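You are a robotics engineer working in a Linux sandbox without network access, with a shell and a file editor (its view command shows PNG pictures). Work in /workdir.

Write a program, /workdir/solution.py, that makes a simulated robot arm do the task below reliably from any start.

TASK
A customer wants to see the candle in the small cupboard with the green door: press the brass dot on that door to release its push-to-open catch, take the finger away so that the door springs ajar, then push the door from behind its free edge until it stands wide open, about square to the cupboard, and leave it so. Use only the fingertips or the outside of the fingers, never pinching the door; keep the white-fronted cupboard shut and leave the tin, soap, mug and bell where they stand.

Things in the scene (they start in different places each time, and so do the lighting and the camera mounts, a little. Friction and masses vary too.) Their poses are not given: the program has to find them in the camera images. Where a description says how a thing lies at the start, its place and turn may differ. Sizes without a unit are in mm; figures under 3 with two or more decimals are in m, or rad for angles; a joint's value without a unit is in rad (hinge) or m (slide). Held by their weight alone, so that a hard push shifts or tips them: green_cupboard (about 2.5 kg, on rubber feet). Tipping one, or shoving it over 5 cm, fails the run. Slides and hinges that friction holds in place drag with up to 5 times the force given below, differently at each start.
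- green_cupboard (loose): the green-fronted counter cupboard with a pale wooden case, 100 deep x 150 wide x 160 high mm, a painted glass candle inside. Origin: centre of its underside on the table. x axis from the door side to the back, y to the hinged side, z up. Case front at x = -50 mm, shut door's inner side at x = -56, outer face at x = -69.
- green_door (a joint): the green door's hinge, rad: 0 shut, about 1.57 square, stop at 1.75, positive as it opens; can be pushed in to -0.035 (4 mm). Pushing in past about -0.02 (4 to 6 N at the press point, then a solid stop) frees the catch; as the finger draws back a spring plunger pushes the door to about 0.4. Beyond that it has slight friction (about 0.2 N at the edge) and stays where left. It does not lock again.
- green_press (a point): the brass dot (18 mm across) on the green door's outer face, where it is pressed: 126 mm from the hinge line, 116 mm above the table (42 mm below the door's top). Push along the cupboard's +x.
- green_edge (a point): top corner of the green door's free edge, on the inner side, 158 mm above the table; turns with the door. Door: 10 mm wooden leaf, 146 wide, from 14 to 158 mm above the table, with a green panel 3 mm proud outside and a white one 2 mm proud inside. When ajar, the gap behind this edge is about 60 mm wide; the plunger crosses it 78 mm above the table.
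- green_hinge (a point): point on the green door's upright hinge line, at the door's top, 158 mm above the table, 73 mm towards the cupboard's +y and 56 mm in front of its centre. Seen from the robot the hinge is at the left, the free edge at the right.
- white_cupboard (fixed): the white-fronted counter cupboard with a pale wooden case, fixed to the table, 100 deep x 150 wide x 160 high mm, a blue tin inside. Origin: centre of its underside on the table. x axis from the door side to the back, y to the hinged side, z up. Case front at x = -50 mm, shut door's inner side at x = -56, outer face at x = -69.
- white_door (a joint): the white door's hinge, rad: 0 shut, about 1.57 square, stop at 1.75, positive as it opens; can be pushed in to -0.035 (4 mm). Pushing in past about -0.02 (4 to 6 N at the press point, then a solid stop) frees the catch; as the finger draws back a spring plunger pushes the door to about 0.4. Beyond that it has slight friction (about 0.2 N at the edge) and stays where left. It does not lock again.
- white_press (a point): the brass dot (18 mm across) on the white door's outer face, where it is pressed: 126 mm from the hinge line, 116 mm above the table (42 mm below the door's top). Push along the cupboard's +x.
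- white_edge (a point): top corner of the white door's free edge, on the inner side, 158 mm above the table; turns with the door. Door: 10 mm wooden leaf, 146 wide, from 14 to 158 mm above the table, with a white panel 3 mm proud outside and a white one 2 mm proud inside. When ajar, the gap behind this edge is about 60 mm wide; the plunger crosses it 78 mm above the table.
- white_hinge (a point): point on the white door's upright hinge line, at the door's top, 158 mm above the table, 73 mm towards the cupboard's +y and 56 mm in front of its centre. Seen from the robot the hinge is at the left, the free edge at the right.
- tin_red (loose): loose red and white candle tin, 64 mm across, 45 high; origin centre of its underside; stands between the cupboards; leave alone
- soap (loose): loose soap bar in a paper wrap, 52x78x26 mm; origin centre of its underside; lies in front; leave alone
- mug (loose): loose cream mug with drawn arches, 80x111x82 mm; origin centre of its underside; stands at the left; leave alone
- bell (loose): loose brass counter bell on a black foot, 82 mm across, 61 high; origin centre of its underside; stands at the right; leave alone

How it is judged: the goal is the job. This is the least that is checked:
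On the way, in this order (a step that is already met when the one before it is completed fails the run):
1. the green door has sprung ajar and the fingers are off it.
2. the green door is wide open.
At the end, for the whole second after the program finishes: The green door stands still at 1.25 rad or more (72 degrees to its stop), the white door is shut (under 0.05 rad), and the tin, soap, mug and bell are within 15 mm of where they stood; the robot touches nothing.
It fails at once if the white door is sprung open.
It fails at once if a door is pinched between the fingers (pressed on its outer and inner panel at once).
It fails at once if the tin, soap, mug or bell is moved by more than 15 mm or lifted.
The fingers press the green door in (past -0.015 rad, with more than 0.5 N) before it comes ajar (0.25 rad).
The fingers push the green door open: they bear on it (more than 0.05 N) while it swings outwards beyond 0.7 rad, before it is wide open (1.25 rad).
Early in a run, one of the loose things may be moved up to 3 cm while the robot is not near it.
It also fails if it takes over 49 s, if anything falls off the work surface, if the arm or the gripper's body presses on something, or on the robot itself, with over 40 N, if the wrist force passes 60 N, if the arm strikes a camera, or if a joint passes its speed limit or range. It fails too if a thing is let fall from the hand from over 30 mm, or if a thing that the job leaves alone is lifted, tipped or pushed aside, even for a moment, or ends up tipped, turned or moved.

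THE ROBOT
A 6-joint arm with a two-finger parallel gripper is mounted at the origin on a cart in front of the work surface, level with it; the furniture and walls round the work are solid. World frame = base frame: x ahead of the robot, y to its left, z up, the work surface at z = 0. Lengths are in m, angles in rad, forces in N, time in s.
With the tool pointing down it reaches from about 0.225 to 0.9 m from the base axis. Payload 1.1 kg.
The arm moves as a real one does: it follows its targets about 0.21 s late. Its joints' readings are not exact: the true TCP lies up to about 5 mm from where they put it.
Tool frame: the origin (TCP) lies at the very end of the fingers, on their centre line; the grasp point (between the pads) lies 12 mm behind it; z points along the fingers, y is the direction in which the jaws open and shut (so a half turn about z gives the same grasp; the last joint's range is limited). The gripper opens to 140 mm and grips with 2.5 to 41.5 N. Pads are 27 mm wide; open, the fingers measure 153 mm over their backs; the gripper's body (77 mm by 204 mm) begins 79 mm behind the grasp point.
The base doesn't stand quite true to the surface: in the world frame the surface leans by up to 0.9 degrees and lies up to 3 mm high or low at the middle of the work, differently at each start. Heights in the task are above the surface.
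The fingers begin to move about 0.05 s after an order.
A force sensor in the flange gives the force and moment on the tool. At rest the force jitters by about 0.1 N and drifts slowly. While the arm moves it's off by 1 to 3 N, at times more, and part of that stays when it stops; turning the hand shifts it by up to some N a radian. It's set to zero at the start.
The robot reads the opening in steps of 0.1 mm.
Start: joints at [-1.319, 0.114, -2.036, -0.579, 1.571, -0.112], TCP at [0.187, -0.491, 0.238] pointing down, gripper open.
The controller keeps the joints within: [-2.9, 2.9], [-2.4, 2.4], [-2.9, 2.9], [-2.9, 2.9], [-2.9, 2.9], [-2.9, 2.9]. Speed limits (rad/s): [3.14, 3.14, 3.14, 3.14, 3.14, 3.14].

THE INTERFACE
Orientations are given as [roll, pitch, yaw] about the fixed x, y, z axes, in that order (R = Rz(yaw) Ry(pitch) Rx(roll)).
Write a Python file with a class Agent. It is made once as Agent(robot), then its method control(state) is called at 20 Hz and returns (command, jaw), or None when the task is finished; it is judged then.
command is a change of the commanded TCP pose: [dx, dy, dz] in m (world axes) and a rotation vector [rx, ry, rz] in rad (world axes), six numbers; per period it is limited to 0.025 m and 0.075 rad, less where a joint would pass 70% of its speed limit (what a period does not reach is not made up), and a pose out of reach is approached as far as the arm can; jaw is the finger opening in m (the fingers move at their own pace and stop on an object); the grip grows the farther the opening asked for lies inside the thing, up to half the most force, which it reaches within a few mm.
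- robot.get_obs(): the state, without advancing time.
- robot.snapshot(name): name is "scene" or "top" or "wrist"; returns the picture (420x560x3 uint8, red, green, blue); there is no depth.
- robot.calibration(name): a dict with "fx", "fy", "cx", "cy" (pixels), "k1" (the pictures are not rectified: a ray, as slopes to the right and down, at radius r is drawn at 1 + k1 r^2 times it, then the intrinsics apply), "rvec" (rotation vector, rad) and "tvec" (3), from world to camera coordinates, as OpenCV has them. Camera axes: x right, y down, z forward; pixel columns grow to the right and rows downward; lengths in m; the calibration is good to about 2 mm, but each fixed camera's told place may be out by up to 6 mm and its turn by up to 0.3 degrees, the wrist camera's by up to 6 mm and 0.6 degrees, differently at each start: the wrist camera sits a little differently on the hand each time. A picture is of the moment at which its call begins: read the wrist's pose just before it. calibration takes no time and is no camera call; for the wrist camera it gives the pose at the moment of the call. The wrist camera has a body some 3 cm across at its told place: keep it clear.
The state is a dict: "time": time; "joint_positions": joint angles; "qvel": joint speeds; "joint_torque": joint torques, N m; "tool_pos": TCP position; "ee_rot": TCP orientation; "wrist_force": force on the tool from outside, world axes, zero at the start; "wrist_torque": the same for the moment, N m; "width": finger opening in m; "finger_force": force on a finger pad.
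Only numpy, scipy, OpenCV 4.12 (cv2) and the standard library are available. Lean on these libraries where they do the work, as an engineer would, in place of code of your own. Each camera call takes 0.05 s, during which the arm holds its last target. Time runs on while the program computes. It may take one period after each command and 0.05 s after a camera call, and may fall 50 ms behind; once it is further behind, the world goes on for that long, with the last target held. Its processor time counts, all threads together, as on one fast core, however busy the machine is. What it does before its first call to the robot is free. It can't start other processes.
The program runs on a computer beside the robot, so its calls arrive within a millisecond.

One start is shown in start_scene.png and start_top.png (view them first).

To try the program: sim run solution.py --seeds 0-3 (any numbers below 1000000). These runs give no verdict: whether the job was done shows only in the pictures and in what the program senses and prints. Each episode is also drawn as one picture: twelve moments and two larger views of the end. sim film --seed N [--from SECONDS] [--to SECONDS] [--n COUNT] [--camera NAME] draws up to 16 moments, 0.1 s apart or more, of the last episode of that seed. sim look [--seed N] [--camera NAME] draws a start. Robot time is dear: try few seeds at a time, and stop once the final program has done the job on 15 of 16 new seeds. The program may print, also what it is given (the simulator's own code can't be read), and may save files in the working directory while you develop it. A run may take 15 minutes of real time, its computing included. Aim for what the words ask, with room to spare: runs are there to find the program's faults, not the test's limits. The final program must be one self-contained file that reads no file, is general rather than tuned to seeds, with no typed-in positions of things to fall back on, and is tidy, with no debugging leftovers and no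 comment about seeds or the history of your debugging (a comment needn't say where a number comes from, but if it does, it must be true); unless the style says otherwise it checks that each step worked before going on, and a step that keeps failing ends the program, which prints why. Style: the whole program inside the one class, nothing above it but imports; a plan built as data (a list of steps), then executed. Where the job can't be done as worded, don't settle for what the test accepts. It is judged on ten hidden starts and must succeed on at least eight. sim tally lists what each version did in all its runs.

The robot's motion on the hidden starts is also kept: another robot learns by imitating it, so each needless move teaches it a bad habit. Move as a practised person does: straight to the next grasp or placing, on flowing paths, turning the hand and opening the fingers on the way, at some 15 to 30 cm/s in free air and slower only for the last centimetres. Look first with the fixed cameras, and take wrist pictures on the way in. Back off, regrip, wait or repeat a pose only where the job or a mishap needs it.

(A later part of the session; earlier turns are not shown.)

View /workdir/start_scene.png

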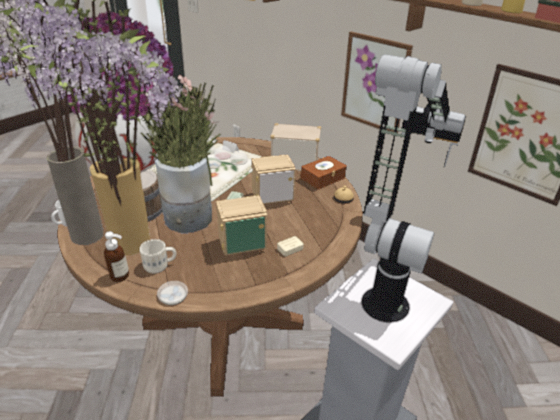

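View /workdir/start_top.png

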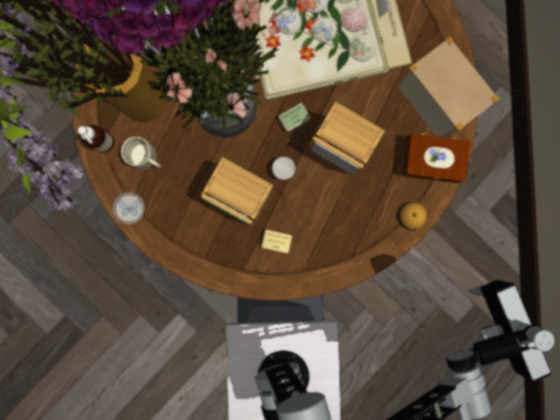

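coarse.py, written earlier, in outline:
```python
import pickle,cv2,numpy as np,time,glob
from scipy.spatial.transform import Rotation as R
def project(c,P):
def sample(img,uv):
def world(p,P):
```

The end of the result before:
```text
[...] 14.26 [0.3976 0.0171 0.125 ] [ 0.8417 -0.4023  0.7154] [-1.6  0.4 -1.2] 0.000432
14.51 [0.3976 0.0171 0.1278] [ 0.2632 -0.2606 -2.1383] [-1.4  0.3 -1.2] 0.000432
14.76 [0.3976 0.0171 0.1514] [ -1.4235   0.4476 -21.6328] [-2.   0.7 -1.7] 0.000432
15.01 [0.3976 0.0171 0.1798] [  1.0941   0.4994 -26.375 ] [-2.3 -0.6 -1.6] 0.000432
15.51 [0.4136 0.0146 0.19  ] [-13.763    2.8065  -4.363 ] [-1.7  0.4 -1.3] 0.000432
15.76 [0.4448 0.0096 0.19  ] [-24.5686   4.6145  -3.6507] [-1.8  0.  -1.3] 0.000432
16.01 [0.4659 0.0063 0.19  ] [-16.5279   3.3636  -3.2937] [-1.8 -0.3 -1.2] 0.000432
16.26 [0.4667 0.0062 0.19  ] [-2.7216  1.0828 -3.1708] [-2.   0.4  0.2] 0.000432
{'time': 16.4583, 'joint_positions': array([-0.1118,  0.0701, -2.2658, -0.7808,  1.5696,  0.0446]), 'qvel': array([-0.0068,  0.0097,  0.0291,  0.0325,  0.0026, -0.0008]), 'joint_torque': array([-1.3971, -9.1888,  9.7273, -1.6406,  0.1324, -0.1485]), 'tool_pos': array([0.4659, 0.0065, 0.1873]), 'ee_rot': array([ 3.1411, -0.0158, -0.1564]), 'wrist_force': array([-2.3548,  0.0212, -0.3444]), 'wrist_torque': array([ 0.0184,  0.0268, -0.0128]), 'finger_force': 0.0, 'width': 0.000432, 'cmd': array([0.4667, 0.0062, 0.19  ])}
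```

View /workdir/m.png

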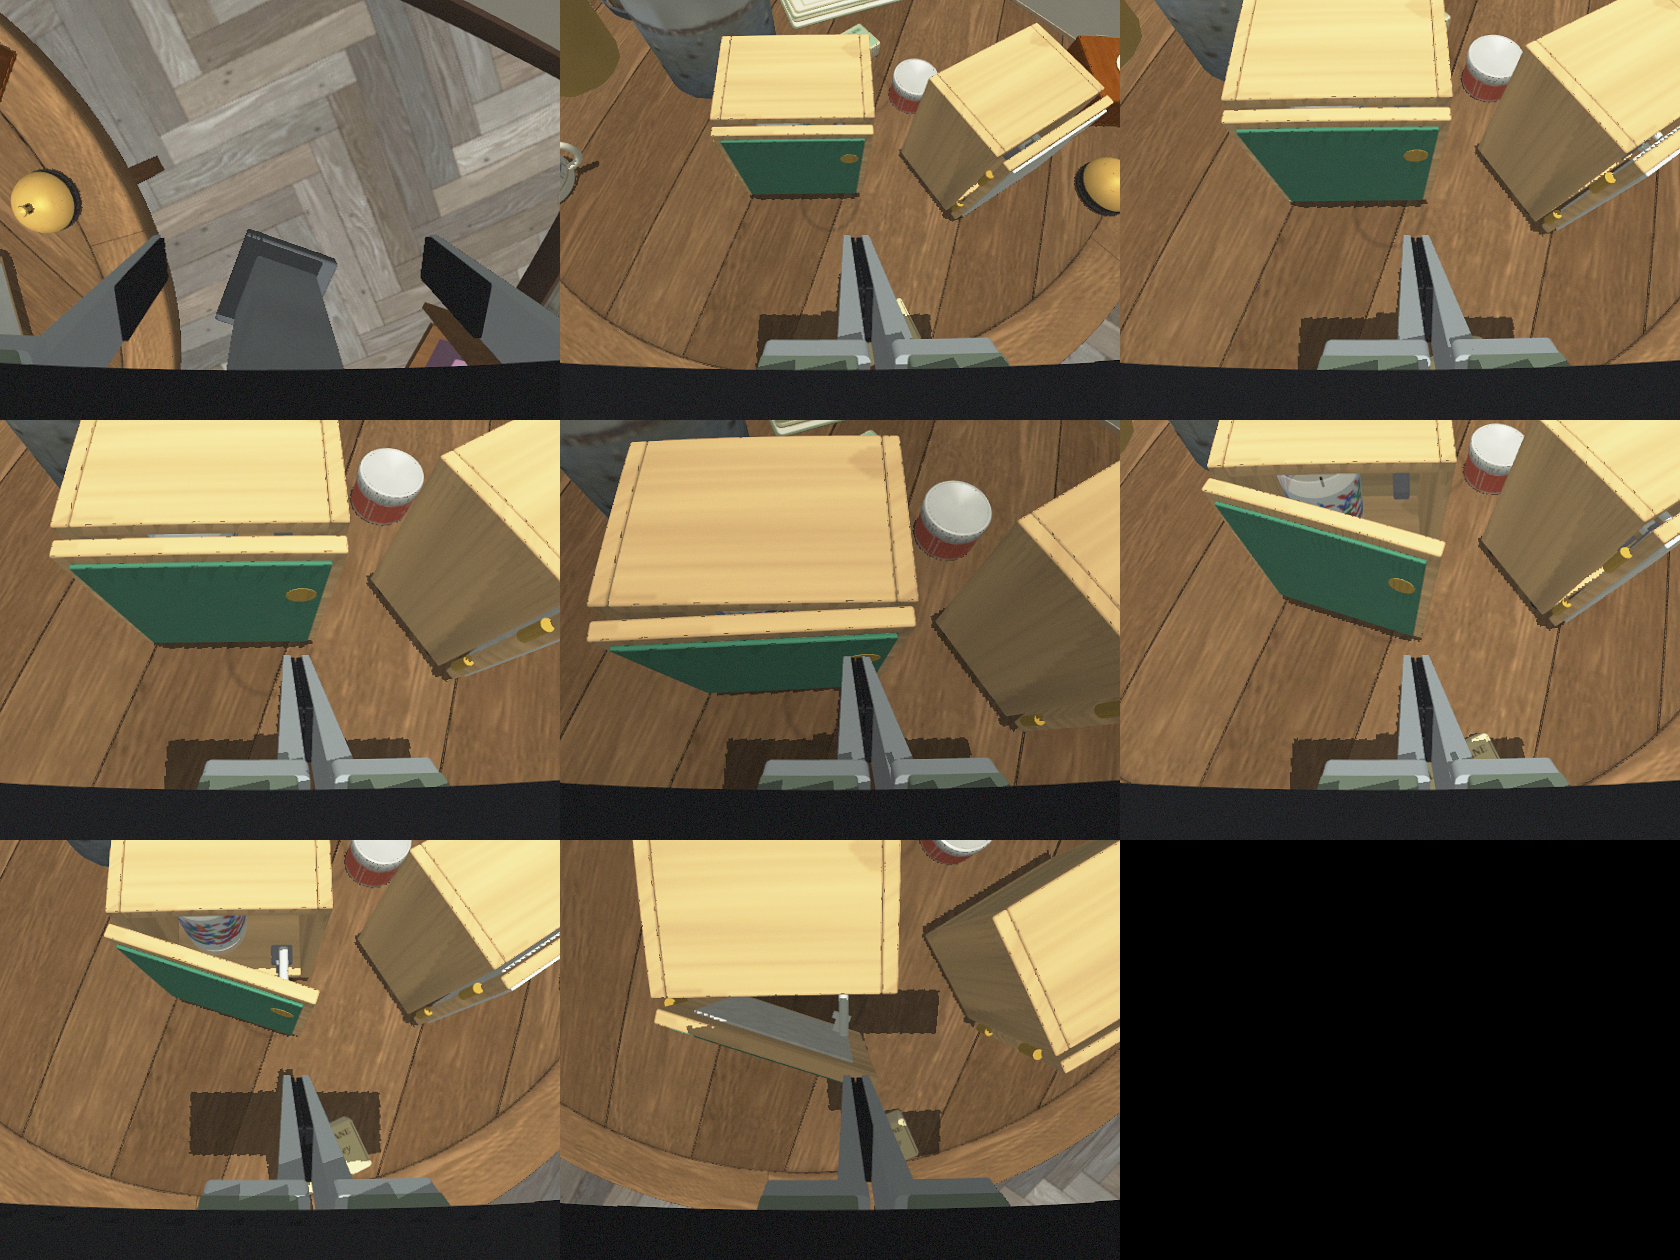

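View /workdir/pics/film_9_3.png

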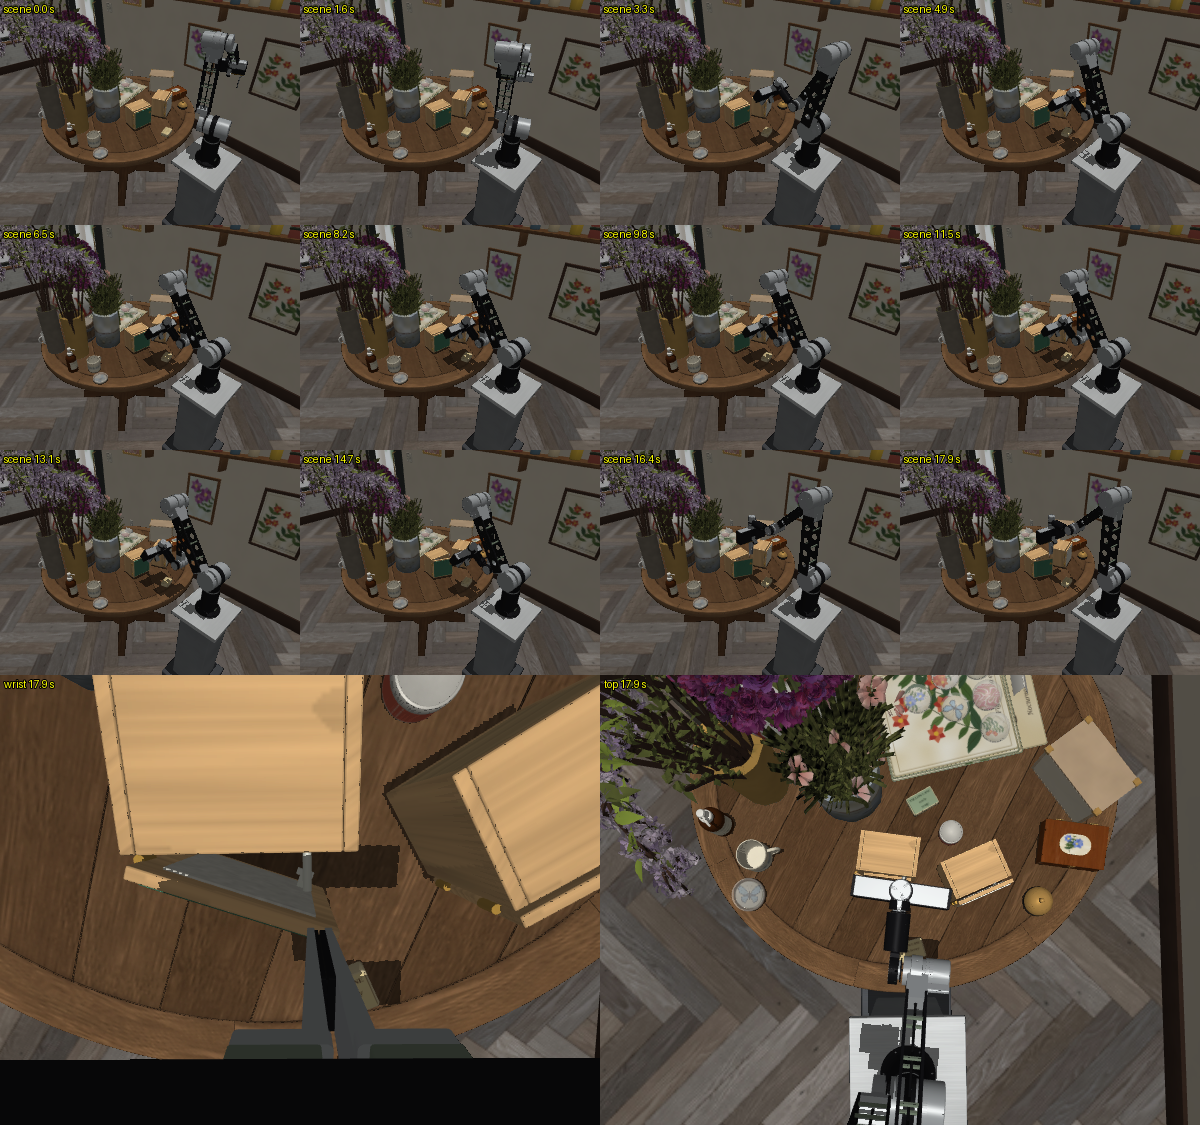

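```bash
cd /workdir; cp data/explore.pkl data/explore3.pkl; cat > kin.py <<'E'
import pickle,numpy as np
from scipy.spatial.transform import Rotation as R
from scipy.optimize import least_squares
np.set_printoptions(precision=4,suppress=True,linewidth=200)
log,pics=pickle.load(open('data/explore3.pkl','rb'))
Q=np.array([l['joint_positions'] for l in log]);P=np.array([l['tool_pos'] for l in log]);Rt=R.from_euler('xyz',[l['ee_rot'] for l in log]).as_matrix()
print(Q.min(0),Q.max(0))
A=[];b=[]
for q,p,r in zip(Q,P,Rt):
    Z=R.from_euler('z',q[0]).as_matrix()
    d=lambda a:Z@[np.sin(a),0,np.cos(a)]
    a2=q[1];a3=q[1]-q[2];a4=a3+q[3]
    A.append(np.c_[[0,0,1],Z[:,0],Z[:,1],d(a2),d(a2+np.pi/2),d(a3),d(a3+np.pi/2),d(a4),r[:,2]]);b.append(p)
A=np.vstack(A);b=np.concatenate(b);x=np.linalg.lstsq(A,b,rcond=None)[0];print(x,abs(A@x-b).max())
for l in log[::20]:print(l['joint_positions'],l['tool_pos'],l['ee_rot'])
E
python3 kin.py
cat > zoom.py <<'E'
import pickle,cv2,numpy as np
log,pics=pickle.load(open('data/explore3.pkl','rb'))
w=[p[3][...,::-1] for p in pics if p[0]=='wrist']
z=lambda im:cv2.resize(im,None,fx=5,fy=5,interpolation=cv2.INTER_NEAREST)
a=np.hstack([z(w[3][210:370,240:360]),z(w[4][210:370,240:360]),z(w[7][210:370,240:360])])
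b=np.hstack([z(w[0][210:370,90:210]),z(w[0][210:370,400:520]),z(w[3][100:260,240:360])])
cv2.imwrite('m.png',np.vstack([a,b]))
E
python3 zoom.py
```

View /workdir/m.png

```text
[-1.319  -0.4028 -2.8327 -2.543   1.5232 -0.2458] [-0.0737  0.6805 -2.0357 -0.5777  1.7264  0.0692]
[ 0.2455  0.      0.0587  0.4368  0.      0.3802 -0.      0.1538  0.233 ] 6.661338147750939e-16
[-1.319   0.1145 -2.0357 -0.5778  1.5708 -0.112 ] [ 0.1868 -0.4904  0.238 ] [-3.1414  0.0016 -1.207 ]
[-1.228  -0.0668 -2.2745 -0.7276  1.6372 -0.1993] [ 0.2213 -0.3996  0.2375] [-3.0944 -0.102  -1.0282]
[-0.7436 -0.4024 -2.7095 -1.1109  1.7193 -0.1766] [ 0.3119 -0.1603  0.2339] [-3.0643 -0.3946 -0.5543]
[-0.1048 -0.1291 -2.8096 -1.7004  1.5375  0.0586] [0.3737 0.0119 0.2304] [-3.1356 -0.5915 -0.1754]
[-0.0755  0.1239 -2.8095 -1.966   1.525   0.0663] [0.3938 0.0183 0.2026] [ 3.1416 -0.6049 -0.1561]
[-0.0849  0.4799 -2.7804 -2.2911  1.5298  0.0595] [0.4179 0.0137 0.1505] [ 3.1415 -0.6028 -0.1571]
[-0.0927  0.6691 -2.6872 -2.3859  1.5342  0.0531] [0.4511 0.0084 0.1114] [ 3.1414 -0.6013 -0.1571]
[-0.0938  0.6682 -2.6724 -2.3703  1.5348  0.0522] [0.4567 0.0075 0.1105] [ 3.1414 -0.6016 -0.1571]
[-0.0954  0.6608 -2.6518 -2.3425  1.5357  0.0509] [0.4646 0.0063 0.1105] [ 3.1414 -0.6015 -0.1571]
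[-0.0968  0.6549 -2.6313 -2.316   1.5365  0.0497] [0.4725 0.005  0.1105] [ 3.1414 -0.6015 -0.1571]
[-0.0982  0.6502 -2.6106 -2.2907  1.5373  0.0486] [0.4804 0.0038 0.1105] [ 3.1414 -0.6015 -0.1571]
[-0.0995  0.6464 -2.59   -2.2664  1.538   0.0475] [0.4883 0.0025 0.1105] [ 3.1414 -0.6016 -0.1571]
[-0.1008  0.6431 -2.5734 -2.2447  1.5378  0.0465] [0.4945 0.0013 0.1103] [ 3.1404 -0.5998 -0.1571]
[-0.0913  0.6418 -2.7188 -2.3949  1.533   0.055 ] [0.4405 0.0098 0.1202] [-3.1414 -0.6061 -0.1581]
[-0.0799  0.5483 -2.8239 -2.3505  1.5297  0.064 ] [0.3961 0.0176 0.1298] [ 3.1398 -0.5505 -0.155 ]
[-0.1006 -0.0257 -2.4855 -1.075   1.5596  0.0537] [0.4261 0.0133 0.1864] [ 3.1405 -0.1864 -0.1552]
```

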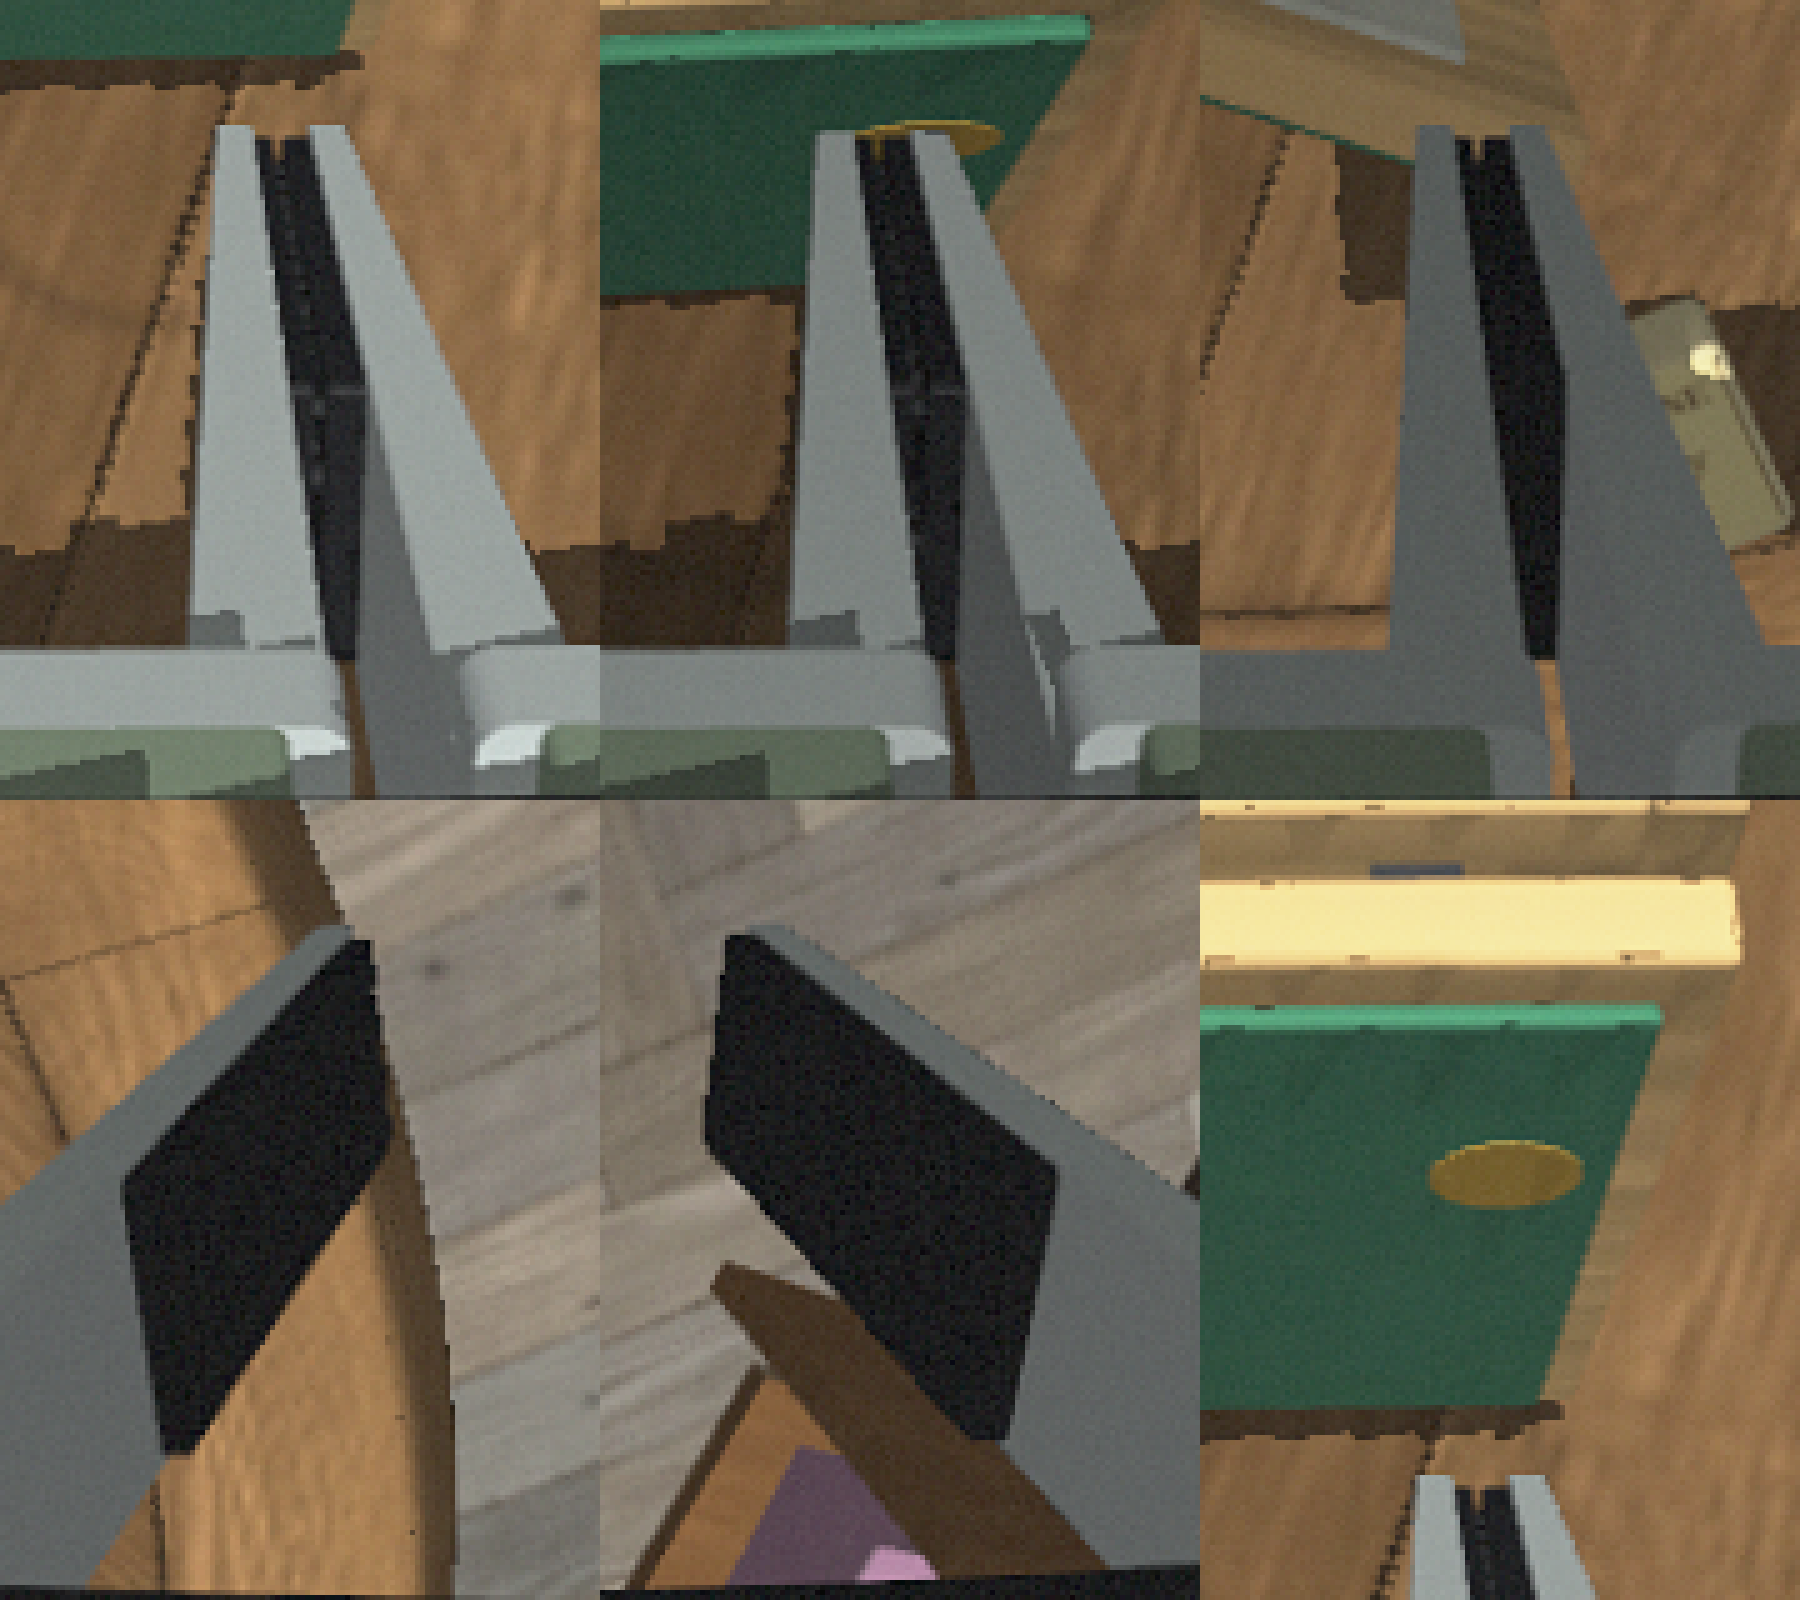

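```bash
cd /workdir; cat > geo.py <<'E'
import pickle,cv2,numpy as np
from coarse import *
from scipy.optimize import least_squares
np.set_printoptions(precision=4,suppress=True,linewidth=200)
def toolcam(st,k):
    Rt=R.from_euler('xyz',st['ee_rot']).as_matrix();Rm=R.from_rotvec(k['rvec']).as_matrix()
    return dict(k,rvec=R.from_matrix(Rm@Rt).as_rotvec(),tvec=Rm@st['tool_pos']+k['tvec'])
def shift(c,x):
    Rm=R.from_rotvec(c['rvec']);p=-Rm.inv().apply(c['tvec'])+x[:3]
    if len(x)>3: Rm=R.from_rotvec(x[3:6])*Rm
    return dict(c,rvec=Rm.as_rotvec(),tvec=-Rm.apply(p))
def sd(pts,uv):
    h=uv[cv2.convexHull(uv.astype(np.float32),returnPoints=False)[:,0]]
    e=np.roll(h,-1,0)-h;n=np.c_[e[:,1],-e[:,0]]/np.linalg.norm(e,axis=1)[:,None]
    return (pts@n.T-(h*n).sum(1)).max(1)+.5
if __name__=='__main__':
  names='6676cc 97c735 5862bd 7566e6 afa3f7 38ef8b 9a5c50 99ab2b'.split()
  obs=[];ims=[]
  for n in names:
    d=pickle.load(open(f'data/g_{n}.pkl','rb'));c=toolcam(d['st'],d['wrist_cal'])
    im=d['wrist'];g=cv2.GaussianBlur(im,(3,3),0).max(2)
    m=cv2.morphologyEx((g<42).astype(np.uint8),cv2.MORPH_OPEN,np.ones((3,3)))
    ims.append(np.where(m[...,None],[0,0,255],im[...,::-1]).astype(np.uint8)[200:400])
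    o=[]
    for s in(-1,1):
        u=project(c,[0,s*.07,-.02])
        cs=cv2.findContours(m,cv2.RETR_EXTERNAL,cv2.CHAIN_APPROX_NONE)[0]
        k=max(cs,key=lambda k:cv2.pointPolygonTest(k,tuple(u),True));M=cv2.moments(k)
        o.append((k[:,0].astype(float),np.array([M['m10'],M['m01']])/M['m00']));print(n,M['m00'],o[-1][1],np.median(g[k[:,0,1].min()+40,k[:,0,0].min():k[:,0,0].max()]))
    obs.append((c,o))
  cv2.imwrite('m.png',np.vstack([np.hstack(ims[i:i+2]) for i in range(0,8,2)]))
  def pad(g,s): return np.array([[a*w,s*(.06984+t),z] for a in(-1,1) for t in(0,g[4]) for w,z in((g[0],g[1]),(g[2],g[3]))])
  def res(x):
    r=[]
    for i,(c,o) in enumerate(obs):
        e=x[5+6*i:11+6*i];cc=shift(c,e)
        for s,(k,_) in zip((-1,1),o): r.append(sd(k[::3],project(cc,pad(x,s))))
        r.append(e[:3]/.003*2);r.append(e[3:]/.005*2)
    return np.concatenate(r)
  x=least_squares(res,np.r_[.008,0,.0135,-.045,.003,np.zeros(48)],x_scale=.001,loss='soft_l1');print(x.x[:5],x.fun.std());print(x.x[5:].reshape(8,6))
  E=x.x[5:].reshape(8,6)
  f=lambda p:np.concatenate([project(shift(c,e),p*[1,s,1])-o[j][1] for (c,o),e in zip(obs,E) for j,s in enumerate((-1,1))])
  r=least_squares(f,[0,.07,-.02],x_scale=.001);print('centroid',r.x,r.fun.std())
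  # panel
  log,pics=pickle.load(open('data/explore3.pkl','rb'));w=[p for p in pics if p[0]=='wrist'];O=[]
  for _,st,k,im in w[1:4]:
    c=shift(toolcam(st,k),E[3]);f=im.astype(int);m=((f[...,1]-f[...,0])>.2*f[...,1]+4).astype(np.uint8)
    cs,h=cv2.findContours(m,cv2.RETR_CCOMP,cv2.CHAIN_APPROX_NONE);i=np.argmax([cv2.contourArea(k) for k in cs])
    j=max([j for j in range(len(cs)) if h[0,j,3]==i],key=lambda j:cv2.contourArea(cs[j]));M=cv2.moments(cs[j])
    O.append((st,c,cs[i][:,0].astype(float),np.array([M['m10'],M['m01']])/M['m00']))
  def res(x):
    r=[]
    for i,(st,c,k,dot) in enumerate(O):
        p=x[3:7]
        T=lambda P:project(c,R.from_euler('xyz',st['ee_rot']).inv().apply(world([p[0],p[1],p[3]],P)+[0,0,p[2]]-st['tool_pos']))
        r.append(sd(k[::4],T([[a,b,z] for a in(-.069,-.066) for b in(-x[0],x[0]) for z in x[1:3]])))
        r.append(3*(T([-.0695,-.053,.116])-dot))
    return np.concatenate(r)
  r=least_squares(res,[.065,.022,.15,.554,.046,0,-.157],x_scale=.001,loss='soft_l1');print(r.x,r.fun.std())
E
python3 geo.py
```

View /workdir/m.png

```text
6676cc 2515.5 [145.6517 293.9091] 25.0
6676cc 3554.5 [457.0092 291.2171] 26.0
97c735 2693.5 [133.9715 290.7086] 25.0
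97c735 10.0 [453.5 299.5] 77.0
5862bd 2449.5 [146.5902 290.8306] 23.0
5862bd 3312.0 [452.0869 291.9808] 24.0
7566e6 2650.0 [140.5663 287.2879] 29.0
7566e6 3583.5 [455.9931 286.1109] 27.0
afa3f7 2326.5 [146.0165 278.5625] 31.0
afa3f7 3122.5 [448.8479 276.5624] 32.0
38ef8b 2422.5 [146.6134 273.3148] 24.0
38ef8b 3386.5 [454.6799 274.1047] 24.0
9a5c50 2731.5 [142.8102 290.5203] 22.0
9a5c50 3807.5 [461.4616 288.7866] 21.0
99ab2b 2762.5 [138.1985 287.2095] 21.0
99ab2b 3533.5 [451.5913 285.6467] 20.0
[ 0.0129 -0.004   0.0131 -0.0615  0.    ] 0.8791844824751215
[[ 0.0019 -0.002   0.0003 -0.001  -0.0029 -0.003 ]
 [-0.0033  0.0014  0.004  -0.0009 -0.006  -0.0242]
 [ 0.003   0.0001 -0.0024 -0.0004  0.006   0.0055]
 [-0.0015 -0.0002  0.0011 -0.0005 -0.0007  0.0002]
 [-0.0025 -0.     -0.0057 -0.0007 -0.0006 -0.0028]
 [-0.0055 -0.0016 -0.0036 -0.0003 -0.0002  0.0058]
 [-0.0011 -0.0017  0.0029 -0.001  -0.0004 -0.0013]
 [-0.0011  0.0017  0.0003 -0.0003  0.0008 -0.0018]]
centroid [-0.0008  0.0704 -0.0379] 3.167240179987706
[ 0.066   0.0217  0.1495  0.574   0.0394 -0.0041 -0.1465] 0.6643956473293695
```

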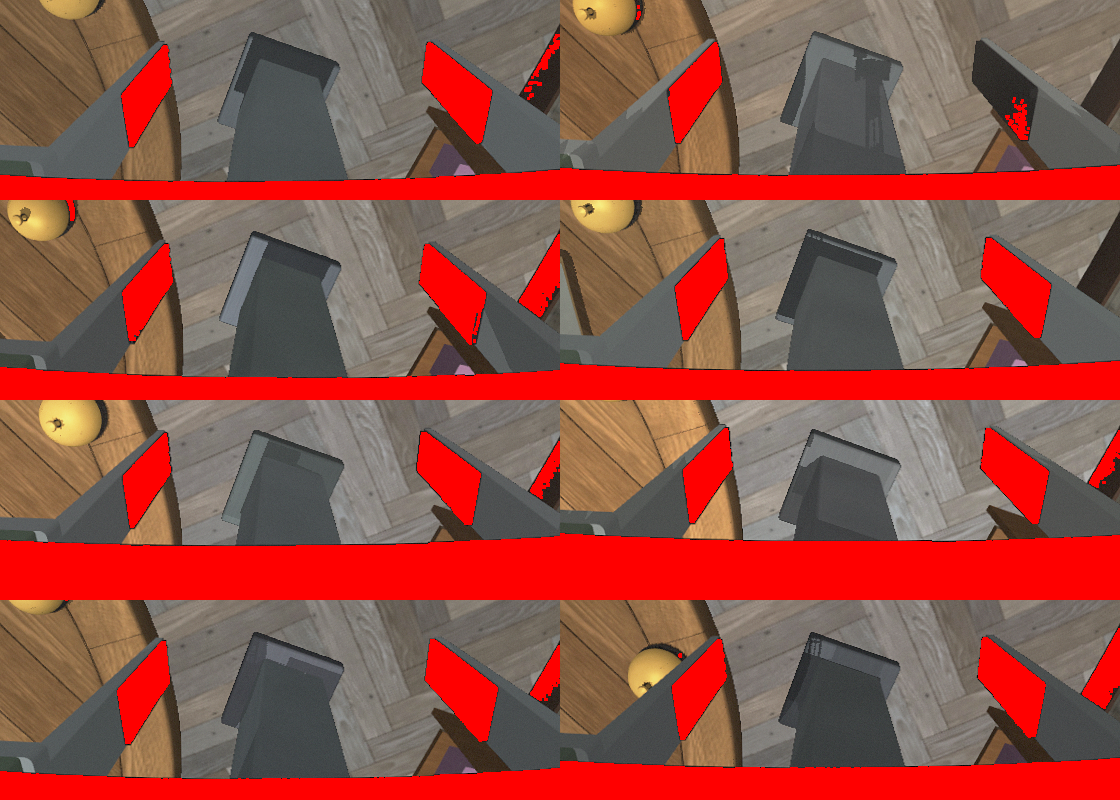

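```bash
cd /workdir; sed -i "s/'6676cc 97c735 5862bd/'6676cc 6676cc 5862bd/" geo.py; cat >> geo.py <<'E'
  c=shift(obs[3][0],E[3]);print('tip',project(c,[[.0135,0,0],[.0135,.007,0],[.0135,-.007,0],[.0135,0,-.002]]))
  for p in pics:
    if p[0]=='top': print(find({'top':p[3],'top_cal':p[2],'scene':p[3],'scene_cal':p[2]}))
E
python3 geo.py | tail -16; sim film --seed 3 --from 12.8 --to 14.3 --n 16 --camera wrist
```

```text
 [ 0.0018 -0.0021  0.0007 -0.0016 -0.0037 -0.0026]
 [ 0.0031  0.     -0.0019 -0.0001  0.0057  0.0059]
 [-0.0015 -0.0003  0.0016 -0.0005 -0.0013  0.0004]
 [-0.0025 -0.0001 -0.0052 -0.0006 -0.001  -0.0026]
 [-0.0054 -0.0017 -0.0031 -0.0001 -0.0007  0.006 ]
 [-0.001  -0.0018  0.0035 -0.0009 -0.0011 -0.0012]
 [-0.0011  0.0017  0.0008 -0.0003  0.0005 -0.0018]]
centroid [ 0.0003  0.07   -0.0383] 0.17231227300045973
[ 0.0659  0.0217  0.1495  0.5742  0.0393 -0.0044 -0.1463] 0.6569680073696667
tip [[294.8984 230.6095]
 [307.9572 230.595 ]
 [281.8256 230.6191]
 [295.1194 231.8424]]
[(array([ 0.578 ,  0.038 , -0.1571]), np.float32(90.76871), [np.float64(0.05628793332039961), np.float64(0.05628793332039961)]), (array([ 0.534 , -0.178 ,  0.4189]), np.float32(81.22107), [np.float64(-0.04898930534833864), np.float64(-0.04898930534833864)]), (array([ 0.842, -0.03 , -1.309]), np.float32(33.93561), [np.float64(-0.04404070107367354), np.float64(-0.04404070107367354)])]
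[(array([ 0.582 ,  0.034 , -0.1571]), np.float32(83.250595), [np.float64(-0.11127090780184866), np.float64(-0.11127090780184866)]), (array([ 0.534 , -0.178 ,  0.4189]), np.float32(81.65595), [np.float64(-0.04894592784395819), np.float64(-0.04894592784395819)]), (array([ 0.842, -0.03 , -1.309]), np.float32(33.754448), [np.float64(-0.04357113654073017), np.float64(-0.04357113654073017)])]
[(array([ 0.582 ,  0.034 , -0.1571]), np.float32(80.94654), [np.float64(-0.0026775697828272504), np.float64(-0.0026775697828272504)]), (array([ 0.534 , -0.178 ,  0.4189]), np.float32(80.77383), [np.float64(-0.048505089060468375), np.float64(-0.048505089060468375)]), (array([ 0.842, -0.03 , -1.309]), np.float32(34.17613), [np.float64(-0.043554526021164774), np.float64(-0.043554526021164774)])]
picture: /workdir/pics/part_0_3.png
```

View /workdir/pics/part_0_3.png

```bash
cd /workdir; python3 geo.py | sed -n 17,18p
```

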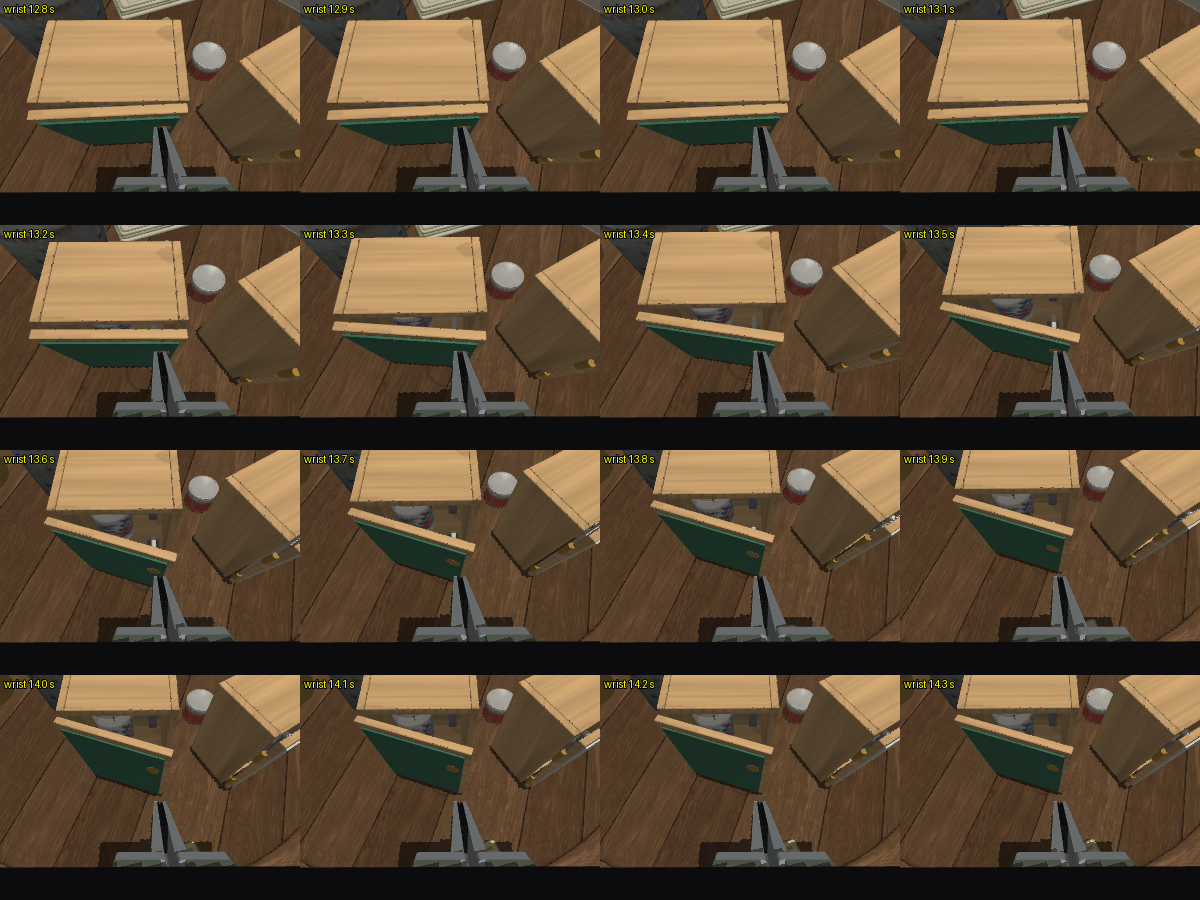

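```text
[ 0.0129 -0.0034  0.0131 -0.061  -0.    ] 0.6070963914677542
[[ 0.0018 -0.0021  0.0007 -0.0016 -0.0037 -0.0026]
```

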